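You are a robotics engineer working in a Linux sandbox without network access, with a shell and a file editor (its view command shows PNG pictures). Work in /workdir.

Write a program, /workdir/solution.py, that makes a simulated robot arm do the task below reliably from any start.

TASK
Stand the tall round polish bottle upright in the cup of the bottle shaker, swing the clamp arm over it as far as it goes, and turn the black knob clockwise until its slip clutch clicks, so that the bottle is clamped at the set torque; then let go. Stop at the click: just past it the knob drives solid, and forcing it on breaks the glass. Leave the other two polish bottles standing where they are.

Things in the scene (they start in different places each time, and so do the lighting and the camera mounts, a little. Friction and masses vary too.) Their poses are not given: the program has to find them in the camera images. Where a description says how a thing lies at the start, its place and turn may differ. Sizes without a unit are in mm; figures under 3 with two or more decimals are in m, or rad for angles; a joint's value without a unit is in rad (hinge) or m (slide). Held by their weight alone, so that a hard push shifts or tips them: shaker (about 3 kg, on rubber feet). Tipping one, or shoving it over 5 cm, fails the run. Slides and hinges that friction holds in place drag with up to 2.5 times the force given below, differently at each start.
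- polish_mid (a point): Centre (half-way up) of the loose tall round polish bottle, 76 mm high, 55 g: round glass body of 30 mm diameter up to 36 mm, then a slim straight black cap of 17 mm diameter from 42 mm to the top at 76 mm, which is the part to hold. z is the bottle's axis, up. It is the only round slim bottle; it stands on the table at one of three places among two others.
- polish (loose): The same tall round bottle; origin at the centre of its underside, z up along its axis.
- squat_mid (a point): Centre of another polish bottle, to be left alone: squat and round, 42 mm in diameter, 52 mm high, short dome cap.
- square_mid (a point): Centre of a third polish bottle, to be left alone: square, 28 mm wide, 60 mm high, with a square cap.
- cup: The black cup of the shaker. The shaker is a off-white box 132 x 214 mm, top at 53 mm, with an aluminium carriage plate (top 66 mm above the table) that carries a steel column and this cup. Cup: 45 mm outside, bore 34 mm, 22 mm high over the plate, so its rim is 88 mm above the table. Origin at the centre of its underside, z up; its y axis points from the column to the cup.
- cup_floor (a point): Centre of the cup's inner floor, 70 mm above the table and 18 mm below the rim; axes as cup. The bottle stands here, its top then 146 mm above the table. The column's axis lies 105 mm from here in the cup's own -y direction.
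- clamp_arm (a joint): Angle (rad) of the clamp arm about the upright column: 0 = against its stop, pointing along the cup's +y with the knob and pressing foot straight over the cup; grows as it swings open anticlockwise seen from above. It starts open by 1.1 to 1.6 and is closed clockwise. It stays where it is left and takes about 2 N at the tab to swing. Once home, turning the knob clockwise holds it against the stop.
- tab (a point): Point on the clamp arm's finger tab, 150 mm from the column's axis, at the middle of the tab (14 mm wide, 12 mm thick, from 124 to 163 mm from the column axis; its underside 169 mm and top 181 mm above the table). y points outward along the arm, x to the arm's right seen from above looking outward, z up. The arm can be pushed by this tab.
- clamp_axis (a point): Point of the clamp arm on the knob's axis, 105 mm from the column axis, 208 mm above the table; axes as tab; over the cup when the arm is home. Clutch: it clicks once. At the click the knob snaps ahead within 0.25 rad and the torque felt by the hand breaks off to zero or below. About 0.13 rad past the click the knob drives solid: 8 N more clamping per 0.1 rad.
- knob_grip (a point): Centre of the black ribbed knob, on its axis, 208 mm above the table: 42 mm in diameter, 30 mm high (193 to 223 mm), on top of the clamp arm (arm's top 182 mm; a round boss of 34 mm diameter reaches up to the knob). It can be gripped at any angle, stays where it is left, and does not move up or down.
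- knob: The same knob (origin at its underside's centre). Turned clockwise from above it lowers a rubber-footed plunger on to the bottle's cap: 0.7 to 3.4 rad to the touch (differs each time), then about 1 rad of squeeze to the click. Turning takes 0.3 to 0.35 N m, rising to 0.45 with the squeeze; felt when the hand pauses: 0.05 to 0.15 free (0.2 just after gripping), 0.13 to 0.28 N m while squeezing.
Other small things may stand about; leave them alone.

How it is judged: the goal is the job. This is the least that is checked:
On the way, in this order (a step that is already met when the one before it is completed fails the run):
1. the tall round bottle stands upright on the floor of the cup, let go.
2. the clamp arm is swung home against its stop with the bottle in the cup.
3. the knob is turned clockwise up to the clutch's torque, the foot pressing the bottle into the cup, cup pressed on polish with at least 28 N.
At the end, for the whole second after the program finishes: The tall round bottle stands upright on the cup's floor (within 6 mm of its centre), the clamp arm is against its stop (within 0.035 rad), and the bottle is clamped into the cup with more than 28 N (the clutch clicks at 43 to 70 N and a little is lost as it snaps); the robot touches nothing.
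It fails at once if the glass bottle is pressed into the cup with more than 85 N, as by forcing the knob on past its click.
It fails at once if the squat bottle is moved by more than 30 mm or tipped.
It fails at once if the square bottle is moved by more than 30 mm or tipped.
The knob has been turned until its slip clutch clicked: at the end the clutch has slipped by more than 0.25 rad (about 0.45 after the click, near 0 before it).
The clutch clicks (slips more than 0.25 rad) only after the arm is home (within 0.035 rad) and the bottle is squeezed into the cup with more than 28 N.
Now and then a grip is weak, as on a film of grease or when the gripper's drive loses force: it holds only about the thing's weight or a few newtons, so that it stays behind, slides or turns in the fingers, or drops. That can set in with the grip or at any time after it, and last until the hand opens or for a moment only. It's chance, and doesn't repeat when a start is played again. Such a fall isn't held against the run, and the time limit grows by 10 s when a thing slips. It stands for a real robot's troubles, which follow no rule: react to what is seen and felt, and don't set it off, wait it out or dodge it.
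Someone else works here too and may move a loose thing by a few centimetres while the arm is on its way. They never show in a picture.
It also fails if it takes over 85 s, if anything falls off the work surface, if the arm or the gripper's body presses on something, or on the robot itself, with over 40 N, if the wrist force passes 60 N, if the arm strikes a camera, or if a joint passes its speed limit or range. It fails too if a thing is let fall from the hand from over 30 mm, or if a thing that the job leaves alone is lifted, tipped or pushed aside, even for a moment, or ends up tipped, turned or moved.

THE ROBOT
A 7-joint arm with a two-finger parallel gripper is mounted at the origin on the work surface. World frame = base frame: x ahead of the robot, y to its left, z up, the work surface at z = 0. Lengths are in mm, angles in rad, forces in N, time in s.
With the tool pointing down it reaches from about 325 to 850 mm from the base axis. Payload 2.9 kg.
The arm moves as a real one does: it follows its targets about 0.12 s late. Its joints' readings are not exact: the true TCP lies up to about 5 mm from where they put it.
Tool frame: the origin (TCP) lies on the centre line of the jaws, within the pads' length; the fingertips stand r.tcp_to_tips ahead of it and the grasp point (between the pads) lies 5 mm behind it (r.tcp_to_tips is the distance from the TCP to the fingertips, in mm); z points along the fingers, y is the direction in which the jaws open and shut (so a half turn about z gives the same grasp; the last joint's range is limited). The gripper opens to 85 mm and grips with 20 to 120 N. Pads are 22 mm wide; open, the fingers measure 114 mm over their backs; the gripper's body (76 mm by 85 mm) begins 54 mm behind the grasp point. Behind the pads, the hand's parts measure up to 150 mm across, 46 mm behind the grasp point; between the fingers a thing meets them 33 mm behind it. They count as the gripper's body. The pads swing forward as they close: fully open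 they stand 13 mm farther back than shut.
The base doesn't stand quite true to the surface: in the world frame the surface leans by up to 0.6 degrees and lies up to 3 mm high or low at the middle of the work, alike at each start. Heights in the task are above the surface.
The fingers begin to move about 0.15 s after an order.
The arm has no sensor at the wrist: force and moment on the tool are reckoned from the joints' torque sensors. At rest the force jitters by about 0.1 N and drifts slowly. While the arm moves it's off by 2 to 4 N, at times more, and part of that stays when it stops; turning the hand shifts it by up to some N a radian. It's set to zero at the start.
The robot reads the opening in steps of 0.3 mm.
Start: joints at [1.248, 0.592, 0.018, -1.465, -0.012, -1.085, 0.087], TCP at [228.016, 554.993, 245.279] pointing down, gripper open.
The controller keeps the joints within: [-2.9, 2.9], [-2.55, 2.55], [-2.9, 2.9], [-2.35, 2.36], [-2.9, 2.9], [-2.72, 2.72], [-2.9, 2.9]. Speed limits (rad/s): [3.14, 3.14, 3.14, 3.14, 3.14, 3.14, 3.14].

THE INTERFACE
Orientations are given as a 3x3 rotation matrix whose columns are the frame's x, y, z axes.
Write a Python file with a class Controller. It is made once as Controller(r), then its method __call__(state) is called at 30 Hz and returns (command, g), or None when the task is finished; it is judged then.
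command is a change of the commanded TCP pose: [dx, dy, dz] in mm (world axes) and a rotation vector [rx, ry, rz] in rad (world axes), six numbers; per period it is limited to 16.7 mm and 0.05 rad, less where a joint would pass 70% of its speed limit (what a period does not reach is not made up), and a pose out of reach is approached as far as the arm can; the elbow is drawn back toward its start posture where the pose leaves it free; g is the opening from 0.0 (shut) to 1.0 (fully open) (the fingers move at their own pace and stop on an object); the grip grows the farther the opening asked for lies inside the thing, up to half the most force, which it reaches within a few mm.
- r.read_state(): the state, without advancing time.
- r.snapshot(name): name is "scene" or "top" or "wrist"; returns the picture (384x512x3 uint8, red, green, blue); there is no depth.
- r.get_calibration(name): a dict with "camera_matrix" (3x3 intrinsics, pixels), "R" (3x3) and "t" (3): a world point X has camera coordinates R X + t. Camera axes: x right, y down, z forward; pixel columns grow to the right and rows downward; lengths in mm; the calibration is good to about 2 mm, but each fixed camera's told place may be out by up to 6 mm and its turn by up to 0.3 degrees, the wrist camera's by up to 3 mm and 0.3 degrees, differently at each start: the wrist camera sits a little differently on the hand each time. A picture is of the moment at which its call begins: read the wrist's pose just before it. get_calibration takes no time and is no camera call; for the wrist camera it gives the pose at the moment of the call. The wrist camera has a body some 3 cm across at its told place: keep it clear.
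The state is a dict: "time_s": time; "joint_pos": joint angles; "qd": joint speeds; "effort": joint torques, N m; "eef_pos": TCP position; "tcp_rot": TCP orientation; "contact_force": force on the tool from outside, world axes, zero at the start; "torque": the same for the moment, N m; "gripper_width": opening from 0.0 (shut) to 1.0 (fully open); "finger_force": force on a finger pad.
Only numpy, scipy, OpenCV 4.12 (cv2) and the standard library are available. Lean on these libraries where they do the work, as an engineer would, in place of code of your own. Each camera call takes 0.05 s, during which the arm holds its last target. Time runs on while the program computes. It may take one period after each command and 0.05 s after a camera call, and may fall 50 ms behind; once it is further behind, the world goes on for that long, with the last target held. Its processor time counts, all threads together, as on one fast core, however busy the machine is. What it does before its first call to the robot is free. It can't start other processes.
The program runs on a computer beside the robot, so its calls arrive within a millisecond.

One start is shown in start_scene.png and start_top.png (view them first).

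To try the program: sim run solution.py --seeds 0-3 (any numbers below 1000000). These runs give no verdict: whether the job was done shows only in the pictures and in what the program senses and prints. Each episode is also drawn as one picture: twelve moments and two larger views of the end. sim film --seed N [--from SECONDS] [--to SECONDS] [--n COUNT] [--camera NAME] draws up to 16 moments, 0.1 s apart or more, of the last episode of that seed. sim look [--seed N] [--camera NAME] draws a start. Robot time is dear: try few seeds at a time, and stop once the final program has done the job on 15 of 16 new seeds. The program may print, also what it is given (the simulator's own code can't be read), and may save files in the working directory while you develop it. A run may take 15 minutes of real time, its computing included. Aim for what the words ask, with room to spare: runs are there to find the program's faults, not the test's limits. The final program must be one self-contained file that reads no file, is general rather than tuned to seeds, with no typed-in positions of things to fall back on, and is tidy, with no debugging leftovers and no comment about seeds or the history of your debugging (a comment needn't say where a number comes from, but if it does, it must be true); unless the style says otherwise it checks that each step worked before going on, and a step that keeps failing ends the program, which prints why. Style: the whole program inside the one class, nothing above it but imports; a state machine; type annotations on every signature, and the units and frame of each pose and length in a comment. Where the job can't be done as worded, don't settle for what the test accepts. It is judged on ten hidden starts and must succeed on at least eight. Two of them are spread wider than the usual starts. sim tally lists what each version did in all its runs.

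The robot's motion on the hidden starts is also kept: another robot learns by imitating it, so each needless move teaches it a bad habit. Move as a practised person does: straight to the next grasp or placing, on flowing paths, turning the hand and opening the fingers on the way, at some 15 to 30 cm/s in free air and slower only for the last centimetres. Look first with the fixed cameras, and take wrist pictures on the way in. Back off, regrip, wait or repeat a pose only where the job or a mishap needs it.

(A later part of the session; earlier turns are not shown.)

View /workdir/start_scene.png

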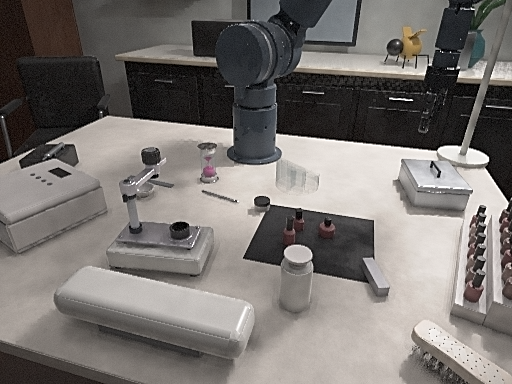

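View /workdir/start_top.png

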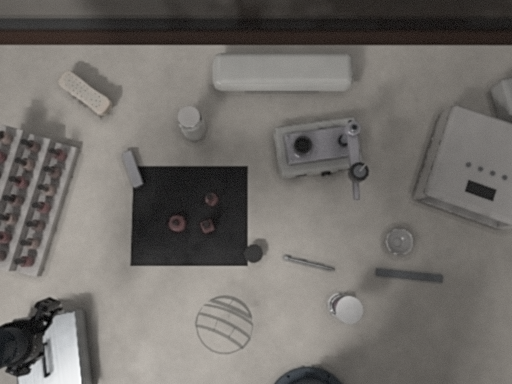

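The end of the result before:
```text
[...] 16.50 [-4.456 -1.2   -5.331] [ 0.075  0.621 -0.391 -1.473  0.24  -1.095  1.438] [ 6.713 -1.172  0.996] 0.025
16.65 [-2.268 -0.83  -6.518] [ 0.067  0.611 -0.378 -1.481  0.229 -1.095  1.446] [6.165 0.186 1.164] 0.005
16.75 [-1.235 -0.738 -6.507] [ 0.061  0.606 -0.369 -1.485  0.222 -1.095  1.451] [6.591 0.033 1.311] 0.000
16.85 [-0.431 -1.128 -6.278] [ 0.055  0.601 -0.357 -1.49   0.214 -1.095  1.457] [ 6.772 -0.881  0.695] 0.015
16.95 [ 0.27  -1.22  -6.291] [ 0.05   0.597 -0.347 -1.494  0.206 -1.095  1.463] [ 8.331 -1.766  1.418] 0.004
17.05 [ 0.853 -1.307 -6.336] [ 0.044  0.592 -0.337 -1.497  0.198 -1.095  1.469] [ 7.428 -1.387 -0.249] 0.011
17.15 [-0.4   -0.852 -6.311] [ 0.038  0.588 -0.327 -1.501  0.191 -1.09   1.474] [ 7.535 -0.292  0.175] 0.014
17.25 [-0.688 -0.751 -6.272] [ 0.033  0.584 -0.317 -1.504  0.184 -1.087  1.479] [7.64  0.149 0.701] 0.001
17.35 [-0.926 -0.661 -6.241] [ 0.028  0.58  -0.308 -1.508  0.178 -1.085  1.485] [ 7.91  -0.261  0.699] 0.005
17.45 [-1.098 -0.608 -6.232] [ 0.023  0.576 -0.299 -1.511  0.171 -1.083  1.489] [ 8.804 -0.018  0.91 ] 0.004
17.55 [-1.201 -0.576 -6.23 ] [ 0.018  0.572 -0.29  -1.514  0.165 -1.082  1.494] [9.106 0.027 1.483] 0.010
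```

```bash
cd /workdir; cat > dev/v.py <<'E'
import pickle,cv2,numpy as np,time,glob
from scipy.optimize import least_squares
np.set_printoptions(precision=2,suppress=True,linewidth=200)
log,pics=pickle.load(open('dev/survey.pkl','rb'))
def proj(c,P):
    q=(P@c['R'].T+c['t'])@c['camera_matrix'].T
    return q[...,:2]/q[...,2:]
def samp(g,uv): return cv2.remap(g,uv.astype(np.float32),None,cv2.INTER_CUBIC,borderMode=cv2.BORDER_REPLICATE)
def fit(g,c,P,Tn,x0,sign,spans=(5,3,2),free=3):
    # P points, Tn = points slightly outward
    x=np.array(x0,float)
    for sp in spans:
        uv=proj(c,P+x);t=proj(c,P+Tn*.1+x)-uv;t/=np.linalg.norm(t,axis=1,keepdims=True);n=np.c_[t[:,1],-t[:,0]]
        s=np.arange(-sp-1,sp+1.01,.25)
        pr=samp(g,uv[:,None]+s[:,None]*n[:,None]);d=(pr[:,8:]-pr[:,:-8]);d=np.where(sign[:,None]==0,abs(d),d*sign[:,None])
        k=d.argmax(1);off=s[4:-4][k];w=d.max(1);w=np.clip(w/np.median(w),0,1)
        tg=uv+off[:,None]*n
        r=least_squares(lambda y:w*((proj(c,P+np.r_[y,x[free:]])-tg)*n).sum(1),x[:free],loss='cauchy',f_scale=.4);x[:free]=r.x
    return x,np.median(abs(r.fun)),tg,np.median(d.max(1))
def gray(im): return cv2.GaussianBlur(im.mean(2,dtype=np.float32),(0,0),.7)
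def tool(c,st): return dict(c,R=c['R']@st['tcp_rot'],t=c['R']@st['eef_pos']+c['t'])
def pads(im,c,st):
    P=[];T=[];S=[]
    for y in (-1,1):
        for a,b,n,s in (((11,48,1),(11,43.5,1),6,0),((8,42.5,1),(-8,42.5,1),12,1),((-11,42.5,-3),(-11,42.5,-22),12,1)):
            a=np.array(a)*[1,y,1];b=np.array(b)*[1,y,1];P+=list(np.linspace(a,b,n));T+=[(b-a)/np.linalg.norm(b-a)]*n;S+=[-s*y]*n
    return fit(gray(im),tool(c,st),np.array(P),np.array(T),[0,0,0],np.array(S),(8,4,2))
if __name__=='__main__':
  L=[]
  for k in range(8):
    d=pickle.load(open(f'dev/s{k}.pkl','rb'));x,e,tg,w=pads(*d['wrist'],d['state']);print(k,x,e,w)
    im=cv2.resize(d['wrist'][0][220:310,130:400,::-1],None,fx=3,fy=3,interpolation=cv2.INTER_CUBIC)
    for p in tg: cv2.circle(im,tuple(np.round((p-[130,220]+.5)*3-.5).astype(int)),1,(0,255,0),-1)
    L.append(im)
  cv2.imwrite('dev/m.png',np.vstack([np.hstack(L[i:i+2]) for i in range(0,8,2)]))
  for i in (0,4,5,6,7,11,12,15,16,17): print(i,pads(*pics[i][1:])[:2])
  off=pads(*pics[0][1:])[0]
  a=np.linspace(0,2*np.pi,48,endpoint=False);U=np.c_[np.cos(a),np.sin(a),0*a];T=np.c_[-np.sin(a),np.cos(a),0*a]
  for o in (0*off,off):
    print('off',o)
    for i in range(14,19):
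        _,im,c,st=pics[i];c=dict(c,t=c['t']+c['R']@st['tcp_rot']@o)
        best=min((fit(gray(im),c,U*14,T,[522+dx,-140+dy,223],np.ones(48),(4,3,2)) for dx in (-6,0,6) for dy in (-6,0,6)),key=lambda r:r[1])
        best2=min((fit(gray(im),c,U*14,T,[522+dx,-140+dy,223],-np.ones(48),(4,3,2)) for dx in (-6,0,6) for dy in (-6,0,6)),key=lambda r:r[1])
        print('knob',i,best[:2],best2[:2],st['eef_pos'])
    for i in (10,11,12,14,15,16,17):
        _,im,c,st=pics[i];c=dict(c,t=c['t']+c['R']@st['tcp_rot']@o)
        cam=-c['R'].T@c['t'];v=np.array([652,-75])-cam[:2];m=U[:,:2]@v/np.linalg.norm(v)>-.3
        best=min((fit(gray(im),c,U[m]*22.5,T[m],[652+dx,-75+dy,88],-np.ones(48)[m],(4,3,2)) for dx in (-6,0,6) for dy in (-6,0,6)),key=lambda r:r[1]/r[3])
        print('cup',i,best[:2],best[3])
E
python3 dev/v.py
```

View /workdir/dev/m.png

```text
0 [-0.41 -0.34 -1.8 ] 0.2538719975441315 63.03444480895996
1 [-0.2  -3.31 -1.54] 0.23843142580015214 84.04187774658203
2 [-1.19 -0.84 -0.67] 0.1748208374960324 85.85365295410156
3 [ 1.38 -1.1  -2.09] 0.14196754810646237 58.85677146911621
4 [ 1.55 -1.1   0.83] 0.146502090671227 61.846065521240234
5 [ 0.93 -0.67  0.27] 0.267219477277417 63.5716552734375
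6 [ 1.11 -0.38 -3.06] 0.207509736343859 75.54779434204102
7 [ 1.05 -2.03 -1.74] 0.2041311230303793 79.79927825927734
0 (array([-0.39, -0.36, -1.83]), np.float64(0.3015354208057913))
4 (array([-0.46, -0.37, -1.82]), np.float64(0.21558196699908322))
5 (array([-0.58, -0.38, -1.88]), np.float64(0.25223570663662787))
6 (array([-0.45, -0.39, -1.83]), np.float64(0.22872591883735469))
7 (array([-0.48, -0.36, -1.9 ]), np.float64(0.21164002656866426))
11 (array([-0.43, -0.35, -1.84]), np.float64(0.2242481990827893))
12 (array([-0.43, -0.33, -1.76]), np.float64(0.23724022149324644))
15 (array([-0.3 , -0.33, -1.55]), np.float64(0.1453176616437183))
16 (array([-0.23, -0.37, -1.75]), np.float64(0.2160363779493681))
17 (array([-1.03, -0.5 , -1.93]), np.float64(0.2313688341556614))
off [-0. -0. -0.]
knob 14 (array([ 525.02, -146.17,  212.23]), np.float64(0.039255823987846675)) (array([ 507.2 , -124.88,  274.86]), np.float64(0.15858304552404962)) [ 522.97 -142.34  269.64]
knob 15 (array([ 517.66, -148.54,  210.11]), np.float64(0.04952402366210011)) (array([ 527.3 , -130.18,  227.23]), np.float64(0.23798895209622273)) [ 522.12 -138.81  265.  ]
knob 16 (array([ 512.39, -142.17,  211.34]), np.float64(0.015970304366261387)) (array([ 542.68, -133.43,  272.22]), np.float64(0.15308542578678533)) [ 528.81 -137.63  265.24]
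knob 17 (array([ 514.52, -134.43,  210.29]), np.float64(0.04642950611996585)) (array([ 521.3 , -148.39,  211.96]), np.float64(0.3448635518505049)) [ 523.39 -137.52  264.31]
knob 18 (array([ 522.33, -132.52,  211.28]), np.float64(0.017856619338927987)) (array([ 520.78, -150.  ,  254.26]), np.float64(0.2946389623256738)) [ 526.46 -138.8   265.33]
cup 10 (array([650.58, -79.5 ,  85.42]), np.float64(0.022205039589153777)) 36.37334442138672
cup 11 (array([650.31, -78.91,  85.16]), np.float64(0.10079993808834387)) 46.31314659118652
cup 12 (array([650.28, -79.08,  85.85]), np.float64(0.08286958452017053)) 57.10514831542969
cup 14 (array([655.6 , -78.95,  84.24]), np.float64(0.03822720232006177)) 50.244476318359375
cup 15 (array([652.83, -78.33,  84.52]), np.float64(0.1178097642328677)) 44.740692138671875
cup 16 (array([651.78, -75.13,  84.93]), np.float64(0.1747515969753987)) 41.036460876464844
cup 17 (array([654.19, -72.03,  83.99]), np.float64(0.09203020900580394)) 50.93581771850586
off [-0.39 -0.36 -1.83]
knob 14 (array([ 525.09, -145.64,  210.35]), np.float64(0.0388179999509602)) (array([ 507.45, -124.6 ,  272.41]), np.float64(0.17330252331037782)) [ 522.97 -142.34  269.64]
knob 15 (array([ 518.14, -148.24,  208.4 ]), np.float64(0.025464216741601854)) (array([ 527.73, -119.98,  270.19]), np.float64(0.23367218568684003)) [ 522.12 -138.81  265.  ]
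knob 16 (array([ 512.88, -142.42,  209.52]), np.float64(0.004435612443485969)) (array([ 542.69, -133.77,  269.62]), np.float64(0.1669821240491449)) [ 528.81 -137.63  265.24]
knob 17 (array([ 514.53, -134.95,  208.47]), np.float64(0.026310772304036424)) (array([ 533.5 , -153.07,  251.97]), np.float64(0.28677361418113967)) [ 523.39 -137.52  264.31]
knob 18 (array([ 521.89, -132.88,  209.54]), np.float64(0.042992916077360055)) (array([ 519.79, -160.64,  270.36]), np.float64(0.1328556466894722)) [ 526.46 -138.8   265.33]
cup 10 (array([651.04, -78.71,  84.36]), np.float64(0.03263823202537268)) 36.41046714782715
cup 11 (array([650.76, -78.65,  83.23]), np.float64(0.12658050105050772)) 46.191368103027344
cup 12 (array([650.62, -79.32,  83.05]), np.float64(0.11982355062758412)) 59.086503982543945
cup 14 (array([655.6 , -78.4 ,  82.44]), np.float64(0.0322486943841533)) 49.7128849029541
cup 15 (array([654.14, -78.15,  80.68]), np.float64(0.08646468896759965)) 45.05047416687012
cup 16 (array([652.88, -74.92,  80.11]), np.float64(0.1703649839054308)) 40.6185302734375
cup 17 (array([652.8 , -74.42,  86.56]), np.float64(0.10828650393796337)) 51.6971435546875
```

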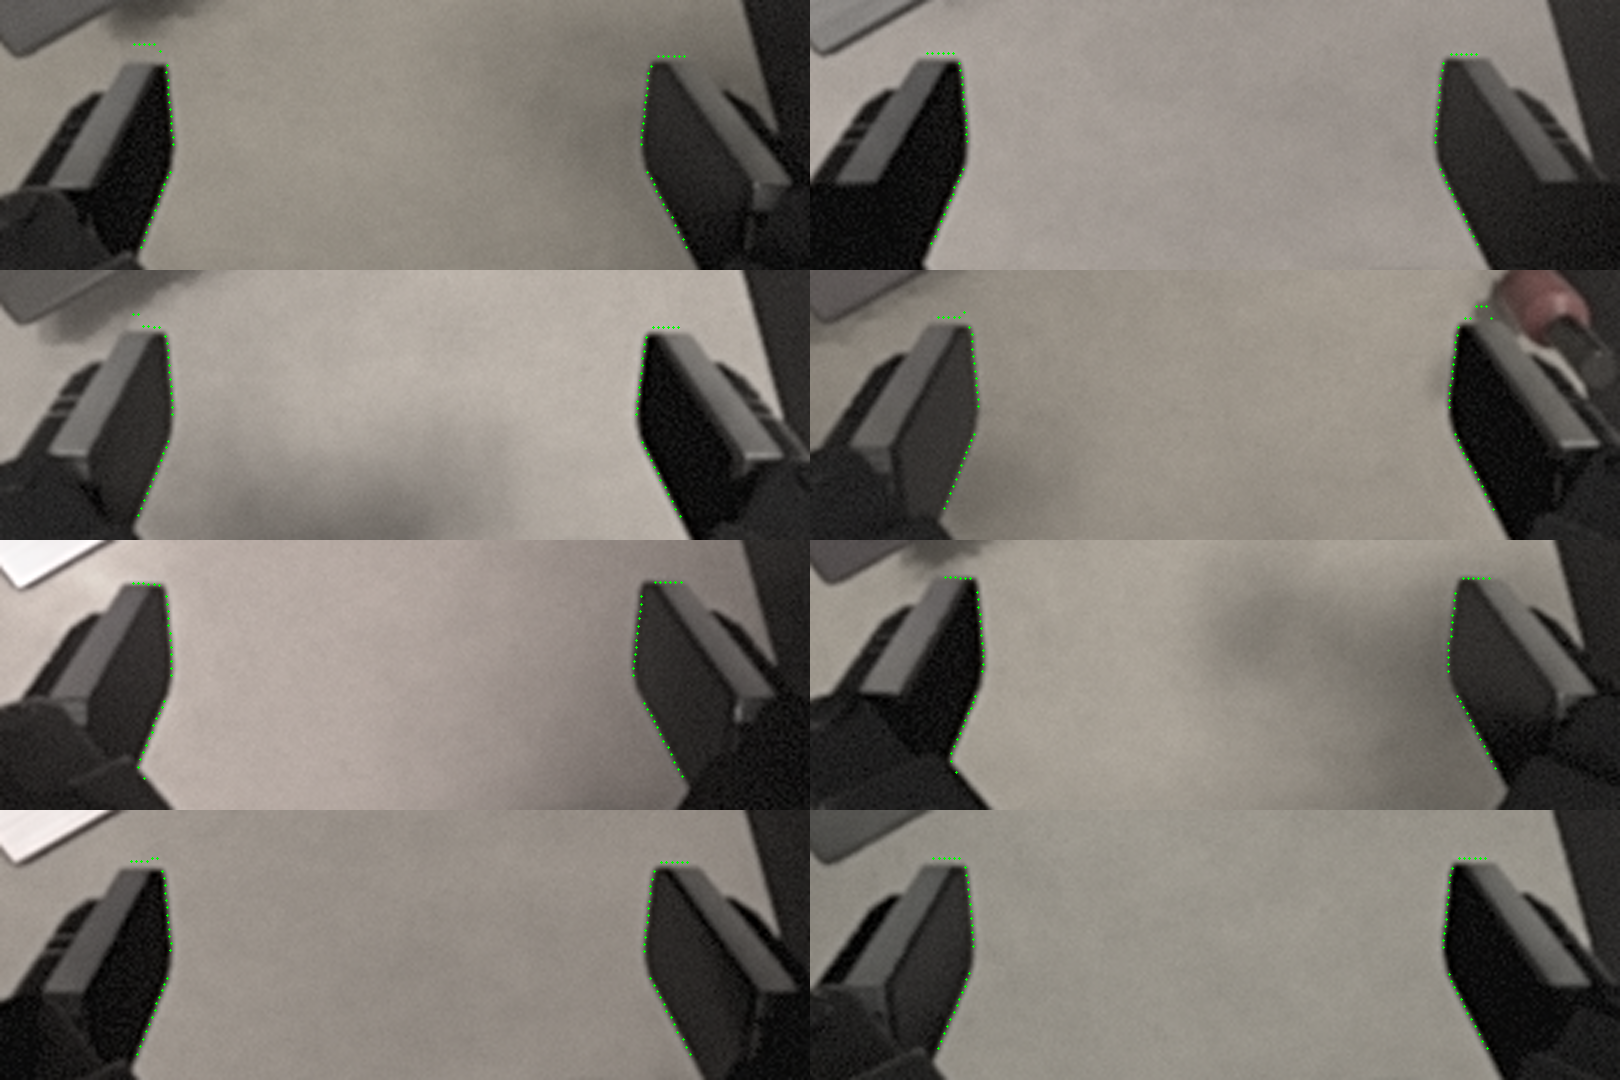

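```bash
cd /workdir; cat > dev/v2.py <<'E'
from v import *
from scipy.spatial.transform import Rotation as Ro
def model(m):
    hw,gap,sl,zt=m
    P=[];T=[];S=[]
    for y in (-1,1):
        for a,b,n,s in (((hw,gap+5,zt),(hw,gap+1.5,zt),8,1),((8,gap,zt),(-8,gap,zt),12,1),((-hw,gap+4*sl,zt-4),(-hw,gap+22*sl,zt-22),12,1)):
            a=np.array(a)*[1,y,1];b=np.array(b)*[1,y,1];P+=list(np.linspace(a,b,n));T+=[(b-a)/np.linalg.norm(b-a)]*n;S+=[-s*y]*n
    return np.array(P),np.array(T),np.array(S)
D=[pickle.load(open(f'dev/s{k}.pkl','rb')) for k in range(8)]
m=np.array([10.,42.5,0,1])
for it in range(3):
    P,T,S=model(m);obs=[];X=[]
    for d in D:
        c=tool(d['wrist'][1],d['state']);x,e,tg,w=fit(gray(d['wrist'][0]),c,P,T,[0,0,0],S,(8,5,3));X.append(x)
        t=proj(c,P+T*.1+x)-proj(c,P+x);t/=np.linalg.norm(t,axis=1,keepdims=True);obs.append((c,tg,np.c_[t[:,1],-t[:,0]]))
        if it==2:print(x,e)
    def res(v):
        P=model(np.r_[v[0],42.5,v[1],1])[0]
        return np.concatenate([((proj(c,P+v[2+3*k:5+3*k])-tg)*n).sum(1) for k,(c,tg,n) in enumerate(obs)])
    r=least_squares(res,np.r_[m[0],m[2],np.ravel(X)],loss='cauchy',f_scale=.4);m[[0,2]]=r.x[:2];print(m,r.x[2:].reshape(-1,3).mean(0),np.median(abs(r.fun)))
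print(r.fun.reshape(8,-1).mean(0))
P,T,S=model(m)
for i in (0,7,11,12,15,16):
    off=fit(gray(pics[i][1]),tool(*pics[i][2:]),P,T,[0,0,0],S,(8,5,3))[0];print(off)
a=np.linspace(0,2*np.pi,48,endpoint=False);U=np.c_[np.cos(a),np.sin(a),0*a];T=np.c_[-np.sin(a),np.cos(a),0*a]
for rad in (13,13.25):
  K=[];A=[]
  for i in range(14,19):
    _,im,c,st=pics[i]
    best=min((fit(gray(im),c,U*rad,T,[519+dx,-141+dy,223],np.ones(48),(4,3,2)) for dx in (-3,0,3) for dy in (-3,0,3)),key=lambda r:r[1]);print(best[0])
    K.append(best[0][:2]);A.append(np.c_[np.eye(2),st['tcp_rot'][:2,:2]])
  s=np.linalg.lstsq(np.vstack(A),np.ravel(K),rcond=None)[0];print(rad,s,np.vstack(A)@s-np.ravel(K))
E
PYTHONPATH=dev python3 dev/v2.py
```

```text
Traceback (most recent call last):
  File "/workdir/dev/v2.py", line 1, in <module>
    from v import *
  File "/workdir/dev/v.py", line 1, in <module>
    import pickle,cv2,numpy as np,time,glob
ModuleNotFoundError: No module named 'cv2'
```

```bash
cd /workdir; python3 dev/v2.py
```

```text
[ 9.72 42.5  -0.    1.  ] [-0.31 -1.25 -1.07] 0.1469416756652036
[ 9.67 42.5  -0.01  1.  ] [-0.26 -1.24 -1.07] 0.21473653823934963
[-1.49 -0.35 -1.82] 0.21184791776719492
[-1.12 -3.3  -1.4 ] 0.19456017771281012
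[-2.25 -0.85 -0.65] 0.02277743778106882
[ 0.19 -1.11 -2.13] 0.14105910256095178
[ 0.44 -1.2   1.46] 0.24992409653650527
[ 1.97 -0.7   0.53] 0.10815160898055601
[ 0.03 -0.38 -3.01] 0.20772743475065913
[ 0.02 -2.02 -1.62] 0.19607264340287592
[ 9.67 42.5  -0.01  1.  ] [-0.27 -1.24 -1.05] 0.21111647081317475
[ 0.04  0.1   0.14  0.2   0.35  0.54  0.6   0.6   0.22  0.1   0.1   0.1   0.13  0.03 -0.03  0.07  0.07  0.1   0.16  0.41 -0.09 -0.25 -0.09 -0.18 -0.15 -0.16 -0.12 -0.09 -0.13 -0.03 -0.1  -0.1   0.18
 -0.57 -0.57 -0.32  0.15  0.15  0.3   0.3   0.05  0.24  0.15  0.12  0.21  0.21  0.15  0.12  0.21  0.09 -0.07 -0.45 -0.07 -0.07 -0.07 -0.06 -0.09 -0.06 -0.09 -0.09 -0.09 -0.18 -0.15 -0.15]
[-1.5  -0.35 -1.89]
[-1.49 -0.34 -1.7 ]
[-1.48 -0.36 -1.79]
[-1.49 -0.35 -1.73]
[-1.56 -0.35 -1.76]
[-1.48 -0.34 -1.92]
[ 521.34 -141.73  225.45]
[ 519.54 -142.7   223.04]
[ 518.74 -140.29  224.37]
[ 519.25 -138.19  223.15]
[ 521.83 -138.33  224.3 ]
13 [ 520.69 -140.24   -2.16   -0.39] [ 0.3  -0.49  0.    0.59 -0.24  0.    0.21 -0.23 -0.27  0.12]
[ 522.25 -142.81  222.22]
[ 519.08 -144.13  219.94]
[ 517.12 -140.79  221.08]
[ 518.13 -137.29  220.1 ]
[ 521.95 -136.98  221.26]
13.25 [ 520.61 -140.28   -3.61   -0.25] [ 0.27 -0.54 -0.02  0.58 -0.1   0.03  0.13 -0.23 -0.29  0.16]
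```

```bash
cd /workdir; cat > dev/b.py <<'E'
from v import *
from scipy.optimize import minimize
def red(im):
    f=im.astype(np.float32); m=f[::4,::4].reshape(-1,3); m=m[m.sum(1)>np.median(m.sum(1))]; f*=(m.mean()/np.median(m,0)); f=cv2.GaussianBlur(f,(0,0),.6)
    return (f[...,0]-np.maximum(f[...,1],f[...,2]))/(f[...,0]+25)
def solid(prof,n=16,a0=0):
    a=a0+np.arange(n)*2*np.pi/n
    return np.vstack([np.c_[r*np.cos(a),r*np.sin(a),z+0*a] for r,z in prof])
def match(rd,c,p,body,cap,pad=6):
    b=proj(c,body+p);k=proj(c,cap+p);lo=np.floor(proj(c,p+[0,0,20])).astype(int);h=int(c['camera_matrix'][0,0]*36/(c['R']@p+c['t'])[2])+2
    lo-=h;T=np.zeros((4*(2*h+1),)*2,np.uint8)
    for q,v in ((b,255),(k,0)): cv2.fillConvexPoly(T,cv2.convexHull(np.round(((q-lo+.5)*4-.5)*16).astype(np.int32)),v,shift=4)
    T=cv2.GaussianBlur(cv2.resize(T,None,fx=.25,fy=.25,interpolation=cv2.INTER_AREA).astype(np.float32),(0,0),1.)
    win=cv2.getRectSubPix(rd,(2*(h+pad)+1,)*2,tuple(map(float,lo+h)))
    s=cv2.matchTemplate(cv2.resize(win,None,fx=2,fy=2),cv2.resize(T,None,fx=2,fy=2),cv2.TM_CCOEFF_NORMED)
    return s.max()
tall=(solid([(15,0),(15,36),(8.5,42)]),solid([(8.5,42),(8.5,76)]))
def sq(a,h=34,w=8): return solid([(19.,0),(19.,h)],4,a),solid([(w*1.414,h+1),(w*1.414,60)],4,a)
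def squat(h=24,h2=32,w=9): return solid([(21,0),(21,h),(w,h2)]),solid([(w,h2),(w,50)])
B=np.array([[460.0, 357.5,0], [525.0, 192.5,0], [415.0, 232.5,0]])
if __name__=='__main__':
  R=[red(p[1]) for p in pics[:10]]
  for h in (26,30,34,38,42):
    print(h,[round(float(np.mean([max(match(R[i],pics[i][2],B[2],*sq(a,h,w)) for a in np.arange(12)*np.pi/24) for i in (3,4,7,8)])),3) for w in (7,8,9,10)])
  for h in (16,20,24,28):
    print(h,[round(float(np.mean([match(R[i],pics[i][2],B[0],*squat(h,h+dh,w)) for i in (0,1,2,3,4)])),3) for w in (8,9,10) for dh in (5,10)])
  def sc(rd,c,p): return np.array([match(rd,c,p,*tall),max(match(rd,c,p,*sq(a)) for a in np.arange(6)*np.pi/12),match(rd,c,p,*squat())])
  for i in range(10): print(i,[sc(R[i],pics[i][2],p) for p in B])
  BB=[B[:,:2],[[415.0, 247.5], [477.5, 377.5], [575.0, 277.5]],[[432.5, 197.5], [590.0, 370.0], [407.5, 317.5]],[[457.5, 222.5], [347.5, 387.5], [550.0, 277.5]],[[432.5, 350.0],[582.5, 395.0],  [427.5, 240.0]],[[572.5, 292.5], [417.5, 290.0], [470.0, 317.5]],[[545.0, 340.0], [425.0, 355.0], [440.0, 250.0]],[[447.5, 242.5], [472.5, 170.0], [465.0, 345.0]]]
  L=[]
  for k in range(8):
    d=pickle.load(open(f'dev/s{k}.pkl','rb'))
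    for n in ('top','scene'):
        rd=red(d[n][0]);print(k,n,[sc(rd,d[n][1],np.r_[p,0]) for p in BB[k]])
        if k in(1,4):L.append(rd)
  cv2.imwrite('dev/m.png',np.clip(np.vstack([np.hstack(L[:2]+[R[3]]),np.hstack(L[2:]+[R[7]])])*600,0,255))
E
python3 dev/b.py
```

View /workdir/dev/m.png

```text
26 [0.907, 0.881, 0.854, 0.826]
30 [0.927, 0.906, 0.882, 0.858]
34 [0.939, 0.923, 0.905, 0.883]
38 [0.942, 0.932, 0.919, 0.904]
42 [0.934, 0.931, 0.926, 0.915]
16 [0.891, 0.908, 0.875, 0.894, 0.855, 0.876]
20 [0.915, 0.931, 0.901, 0.919, 0.881, 0.902]
24 [0.933, 0.949, 0.921, 0.939, 0.903, 0.924]
28 [0.944, 0.957, 0.934, 0.95, 0.918, 0.938]
0 [array([0.86, 0.89, 0.94], dtype=float32), array([0.67, 0.73, 0.68], dtype=float32), array([0.72, 0.8 , 0.74], dtype=float32)]
1 [array([0.85, 0.87, 0.94], dtype=float32), array([0.94, 0.89, 0.83], dtype=float32), array([0.64, 0.68, 0.58], dtype=float32)]
2 [array([0.82, 0.83, 0.93], dtype=float32), array([0.94, 0.9 , 0.85], dtype=float32), array([0.16, 0.19, 0.18], dtype=float32)]
3 [array([0.74, 0.74, 0.93], dtype=float32), array([0.94, 0.88, 0.85], dtype=float32), array([0.93, 0.93, 0.89], dtype=float32)]
4 [array([0.64, 0.66, 0.92], dtype=float32), array([0.92, 0.87, 0.85], dtype=float32), array([0.89, 0.91, 0.86], dtype=float32)]
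5 [array([0.68, 0.68, 0.85], dtype=float32), array([0.92, 0.85, 0.81], dtype=float32), array([0.89, 0.89, 0.83], dtype=float32)]
6 [array([0.65, 0.66, 0.7 ], dtype=float32), array([0.91, 0.84, 0.79], dtype=float32), array([0.9 , 0.88, 0.83], dtype=float32)]
7 [array([0.52, 0.49, 0.45], dtype=float32), array([0.92, 0.85, 0.81], dtype=float32), array([0.92, 0.93, 0.84], dtype=float32)]
8 [array([-0.07, -0.01, -0.02], dtype=float32), array([0.9 , 0.83, 0.74], dtype=float32), array([0.9 , 0.92, 0.85], dtype=float32)]
9 [array([0.3 , 0.31, 0.28], dtype=float32), array([0.92, 0.84, 0.77], dtype=float32), array([0.89, 0.92, 0.83], dtype=float32)]
0 top [array([0.74, 0.75, 0.9 ], dtype=float32), array([0.86, 0.83, 0.8 ], dtype=float32), array([0.85, 0.85, 0.88], dtype=float32)]
0 scene [array([0.89, 0.94, 0.96], dtype=float32), array([0.96, 0.94, 0.91], dtype=float32), array([0.95, 0.96, 0.94], dtype=float32)]
1 top [array([0.7 , 0.74, 0.89], dtype=float32), array([0.88, 0.84, 0.81], dtype=float32), array([0.89, 0.87, 0.86], dtype=float32)]
1 scene [array([0.92, 0.94, 0.95], dtype=float32), array([0.97, 0.95, 0.88], dtype=float32), array([0.34, 0.34, 0.24], dtype=float32)]
2 top [array([0.75, 0.78, 0.9 ], dtype=float32), array([0.9 , 0.86, 0.82], dtype=float32), array([0.86, 0.87, 0.89], dtype=float32)]
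2 scene [array([0.9 , 0.93, 0.95], dtype=float32), array([0.94, 0.91, 0.9 ], dtype=float32), array([0.91, 0.92, 0.92], dtype=float32)]
3 top [array([0.73, 0.76, 0.89], dtype=float32), array([0.88, 0.84, 0.75], dtype=float32), array([0.9 , 0.9 , 0.86], dtype=float32)]
3 scene [array([0.88, 0.9 , 0.93], dtype=float32), array([0.95, 0.92, 0.84], dtype=float32), array([0.12, 0.13, 0.15], dtype=float32)]
4 top [array([0.73, 0.76, 0.89], dtype=float32), array([0.89, 0.87, 0.84], dtype=float32), array([0.86, 0.86, 0.89], dtype=float32)]
4 scene [array([0.91, 0.94, 0.95], dtype=float32), array([0.97, 0.93, 0.88], dtype=float32), array([0.92, 0.94, 0.92], dtype=float32)]
5 top [array([0.73, 0.75, 0.9 ], dtype=float32), array([0.85, 0.83, 0.78], dtype=float32), array([0.87, 0.87, 0.88], dtype=float32)]
5 scene [array([0.41, 0.39, 0.4 ], dtype=float32), array([0.75, 0.75, 0.75], dtype=float32), array([0.68, 0.65, 0.57], dtype=float32)]
6 top [array([0.78, 0.79, 0.92], dtype=float32), array([0.89, 0.86, 0.8 ], dtype=float32), array([0.89, 0.88, 0.86], dtype=float32)]
6 scene [array([0.83, 0.9 , 0.92], dtype=float32), array([0.97, 0.94, 0.88], dtype=float32), array([0.95, 0.95, 0.91], dtype=float32)]
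7 top [array([0.72, 0.75, 0.88], dtype=float32), array([0.86, 0.84, 0.83], dtype=float32), array([0.89, 0.89, 0.87], dtype=float32)]
7 scene [array([0.91, 0.94, 0.96], dtype=float32), array([0.96, 0.93, 0.9 ], dtype=float32), array([0.96, 0.96, 0.93], dtype=float32)]
[ WARN:0@16.357] global loadsave.cpp:1063 imwrite_ Unsupported depth image for selected encoder is fallbacked to CV_8U.
```

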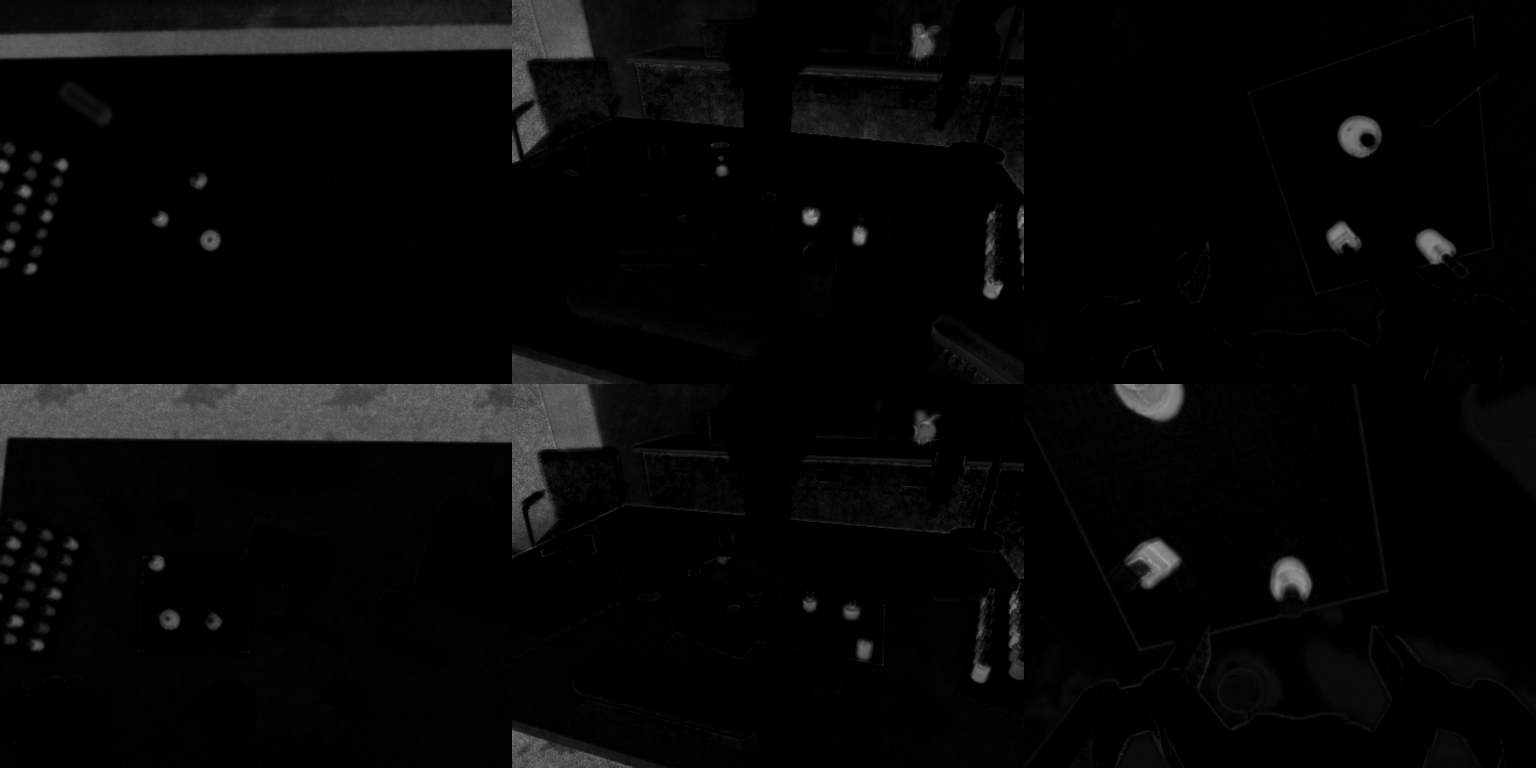

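```bash
cd /workdir; sed -i 's|return (f\[...,0\]-np.maximum(f\[...,1\],f\[...,2\]))/(f\[...,0\]+25)|return (f[...,0]-(f[...,1]+f[...,2])/2)/100|; s/def sq(a,h=34,w=8)/def sq(a,h=34,w=7.5)/; s/def squat(h=24,h2=32,w=9)/def squat(h=24,h2=33,w=8.5)/; s/for w in (7,8,9,10)/for w in (6,7,8,9)/' dev/b.py; python3 dev/b.py 2>&1 | sed 's/, dtype=float32//g;s/array//g'
cat > dev/b2.py <<'E'
from b import *
off=np.array([-1.5,-.35,-1.8])
def outline(c,p,r=15,z0=1,z1=36):
    cam=-c['R'].T@c['t']-p;az=np.arctan2(cam[1],cam[0]);h=np.arccos(min(r/np.hypot(*cam[:2]),1))
    a=np.r_[az+np.linspace(-h,h,24),az+h+np.linspace(0,.7,6),az-h-np.linspace(0,.7,6)];z=np.r_[np.full(24,z0),np.full(12,z1)]
    P=np.c_[r*np.cos(a),r*np.sin(a),z];T=np.c_[-np.sin(a),np.cos(a),0*a]
    for s in (1,-1):
        b=az+s*h;P=np.r_[P,[[r*np.cos(b),r*np.sin(b),z] for z in np.linspace(5,31,8)]];T=np.r_[T,[[0,0,s]]*8]
    return P,T
for z0,z1 in ((0,36),(1.5,36)):
  for i in range(2,10):
    _,im,c,st=pics[i];c=dict(c,t=c['t']+c['R']@st['tcp_rot']@off);p=np.array([525,190,0.])
    rd=red(im)
    P,T=outline(c,p,15,z0,z1)
    x=fit(rd,c,P,T,p,np.ones(len(P)),(6,4,2),2);y=fit(rd,c,P,T,x[0],np.ones(len(P)),(2,2),3)
    print(i,x[:2],y[:2],-c['R'].T@c['t']-p)
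E
python3 dev/b2.py
```

```text
[ WARN:0@15.981] global loadsave.cpp:1063 imwrite_ Unsupported depth image for selected encoder is fallbacked to CV_8U.
26 [0.956, 0.952, 0.94, 0.922]
30 [0.956, 0.956, 0.949, 0.936]
34 [0.945, 0.95, 0.948, 0.941]
38 [0.925, 0.935, 0.939, 0.938]
42 [0.899, 0.912, 0.921, 0.927]
16 [0.948, 0.96, 0.941, 0.957, 0.927, 0.947]
20 [0.959, 0.967, 0.954, 0.966, 0.943, 0.959]
24 [0.96, 0.965, 0.958, 0.966, 0.95, 0.962]
28 [0.953, 0.955, 0.953, 0.958, 0.947, 0.956]
0 [([0.89, 0.96, 0.97]), ([0.66, 0.73, 0.67]), ([0.71, 0.78, 0.68])]
1 [([0.89, 0.95, 0.97]), ([0.97, 0.92, 0.85]), ([0.64, 0.67, 0.55])]
2 [([0.88, 0.93, 0.97]), ([0.97, 0.93, 0.85]), ([0.17, 0.17, 0.12])]
3 [([0.82, 0.86, 0.97]), ([0.97, 0.92, 0.85]), ([0.94, 0.96, 0.86])]
4 [([0.68, 0.69, 0.94]), ([0.97, 0.92, 0.84]), ([0.91, 0.95, 0.83])]
5 [([0.65, 0.7 , 0.84]), ([0.96, 0.91, 0.81]), ([0.92, 0.95, 0.8 ])]
6 [([0.59, 0.66, 0.66]), ([0.96, 0.9 , 0.79]), ([0.94, 0.93, 0.81])]
7 [([0.49, 0.5 , 0.4 ]), ([0.95, 0.89, 0.78]), ([0.88, 0.94, 0.8 ])]
8 [([-0.12, -0.18, -0.27]), ([0.93, 0.87, 0.74]), ([0.89, 0.94, 0.85])]
9 [([0.41, 0.46, 0.43]), ([0.95, 0.89, 0.79]), ([0.88, 0.94, 0.83])]
0 top [([0.8 , 0.84, 0.95]), ([0.92, 0.88, 0.8 ]), ([0.9 , 0.91, 0.88])]
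0 scene [([0.87, 0.95, 0.96]), ([0.97, 0.96, 0.92]), ([0.95, 0.97, 0.94])]
1 top [([0.8 , 0.85, 0.95]), ([0.93, 0.9 , 0.8 ]), ([0.93, 0.93, 0.86])]
1 scene [([0.9 , 0.96, 0.97]), ([0.98, 0.97, 0.91]), ([0.31, 0.32, 0.22])]
2 top [([0.8 , 0.84, 0.95]), ([0.95, 0.92, 0.83]), ([0.9 , 0.92, 0.89])]
2 scene [([0.92, 0.97, 0.97]), ([0.98, 0.95, 0.9 ]), ([0.93, 0.94, 0.92])]
3 top [([0.78, 0.83, 0.95]), ([0.9 , 0.87, 0.77]), ([0.92, 0.93, 0.88])]
3 scene [([0.92, 0.97, 0.98]), ([0.97, 0.96, 0.88]), ([-0.09, -0.08, -0.14])]
4 top [([0.83, 0.87, 0.95]), ([0.94, 0.92, 0.84]), ([0.91, 0.9 , 0.86])]
4 scene [([0.92, 0.96, 0.96]), ([0.97, 0.95, 0.89]), ([0.93, 0.96, 0.94])]
5 top [([0.83, 0.86, 0.94]), ([0.89, 0.86, 0.77]), ([0.91, 0.93, 0.86])]
5 scene [([0.3 , 0.31, 0.34]), ([0.81, 0.83, 0.83]), ([0.68, 0.66, 0.56])]
6 top [([0.85, 0.88, 0.96]), ([0.93, 0.89, 0.79]), ([0.93, 0.92, 0.85])]
6 scene [([0.87, 0.96, 0.97]), ([0.94, 0.91, 0.88]), ([0.94, 0.95, 0.92])]
7 top [([0.78, 0.83, 0.95]), ([0.91, 0.89, 0.82]), ([0.92, 0.93, 0.85])]
7 scene [([0.92, 0.98, 0.97]), ([0.98, 0.96, 0.9 ]), ([0.95, 0.97, 0.92])]
2 (array([527.38, 193.58,   0.  ]), np.float64(0.5352985300411616)) (array([539.14, 174.23, -22.25]), np.float64(0.27511932314359894)) [-189.51  314.21  348.4 ]
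3 (array([528.84, 192.37,   0.  ]), np.float64(0.4331443418886204)) (array([533.38, 185.48, -10.55]), np.float64(0.39114305089770607)) [-136.53  235.11  333.31]
4 (array([529.58, 192.2 ,   0.  ]), np.float64(0.37482015069747665)) (array([531.86, 187.91,  -8.7 ]), np.float64(0.38003043929847824)) [-86.85 162.01 325.69]
5 (array([530.68, 191.36,   0.  ]), np.float64(0.5755231300293095)) (array([531.6 , 189.22,  -6.64]), np.float64(0.5259324625541185)) [-52.66 103.41 312.64]
6 (array([530.88, 191.47,   0.  ]), np.float64(0.4767579328204483)) (array([531.55, 189.94,  -4.84]), np.float64(0.523437698635496)) [-38.44  86.71 303.15]
7 (array([529.97, 192.29,   0.  ]), np.float64(0.36845828763386645)) (array([529.73, 191.06,  -4.95]), np.float64(0.371917800314864)) [ 16.52  78.74 241.96]
8 (array([528.84, 194.54,   0.  ]), np.float64(0.3196510683390422)) (array([527.7 , 195.36,  -9.28]), np.float64(0.3006469579163256)) [ 58.85 -25.86 337.5 ]
9 (array([530.13, 194.33,   0.  ]), np.float64(0.40266718299106985)) (array([528.57, 195.7 ,  -5.58]), np.float64(0.3590093813969808)) [ 87.76 -81.59 333.88]
2 (array([526.55, 194.82,   0.  ]), np.float64(0.5177123349313061)) (array([536.58, 178.66, -18.58]), np.float64(0.383926857478182)) [-189.51  314.21  348.4 ]
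3 (array([528.29, 193.31,   0.  ]), np.float64(0.5997506589157122)) (array([530.8 , 189.51,  -5.4 ]), np.float64(0.41124835142981714)) [-136.53  235.11  333.31]
4 (array([529.55, 192.78,   0.  ]), np.float64(0.3204765322504126)) (array([531.42, 189.53,  -7.39]), np.float64(0.4902255622188755)) [-86.85 162.01 325.69]
5 (array([530.14, 191.6 ,   0.  ]), np.float64(0.6074172361066021)) (array([531.35, 189.73,  -5.26]), np.float64(0.5105523921210242)) [-52.66 103.41 312.64]
6 (array([530.72, 191.79,   0.  ]), np.float64(0.48619563117063325)) (array([531.3 , 190.76,  -3.57]), np.float64(0.5634458728396301)) [-38.44  86.71 303.15]
7 (array([530.01, 192.38,   0.  ]), np.float64(0.3516399837529537)) (array([529.77, 191.12,  -5.12]), np.float64(0.31172513564742255)) [ 16.52  78.74 241.96]
8 (array([528.87, 194.43,   0.  ]), np.float64(0.30045998314299677)) (array([527.69, 195.36,  -9.14]), np.float64(0.3206760427523665)) [ 58.85 -25.86 337.5 ]
9 (array([530.07, 194.25,   0.  ]), np.float64(0.29977494070740957)) (array([529.33, 194.84,  -3.92]), np.float64(0.37519940235813976)) [ 87.76 -81.59 333.88]
```

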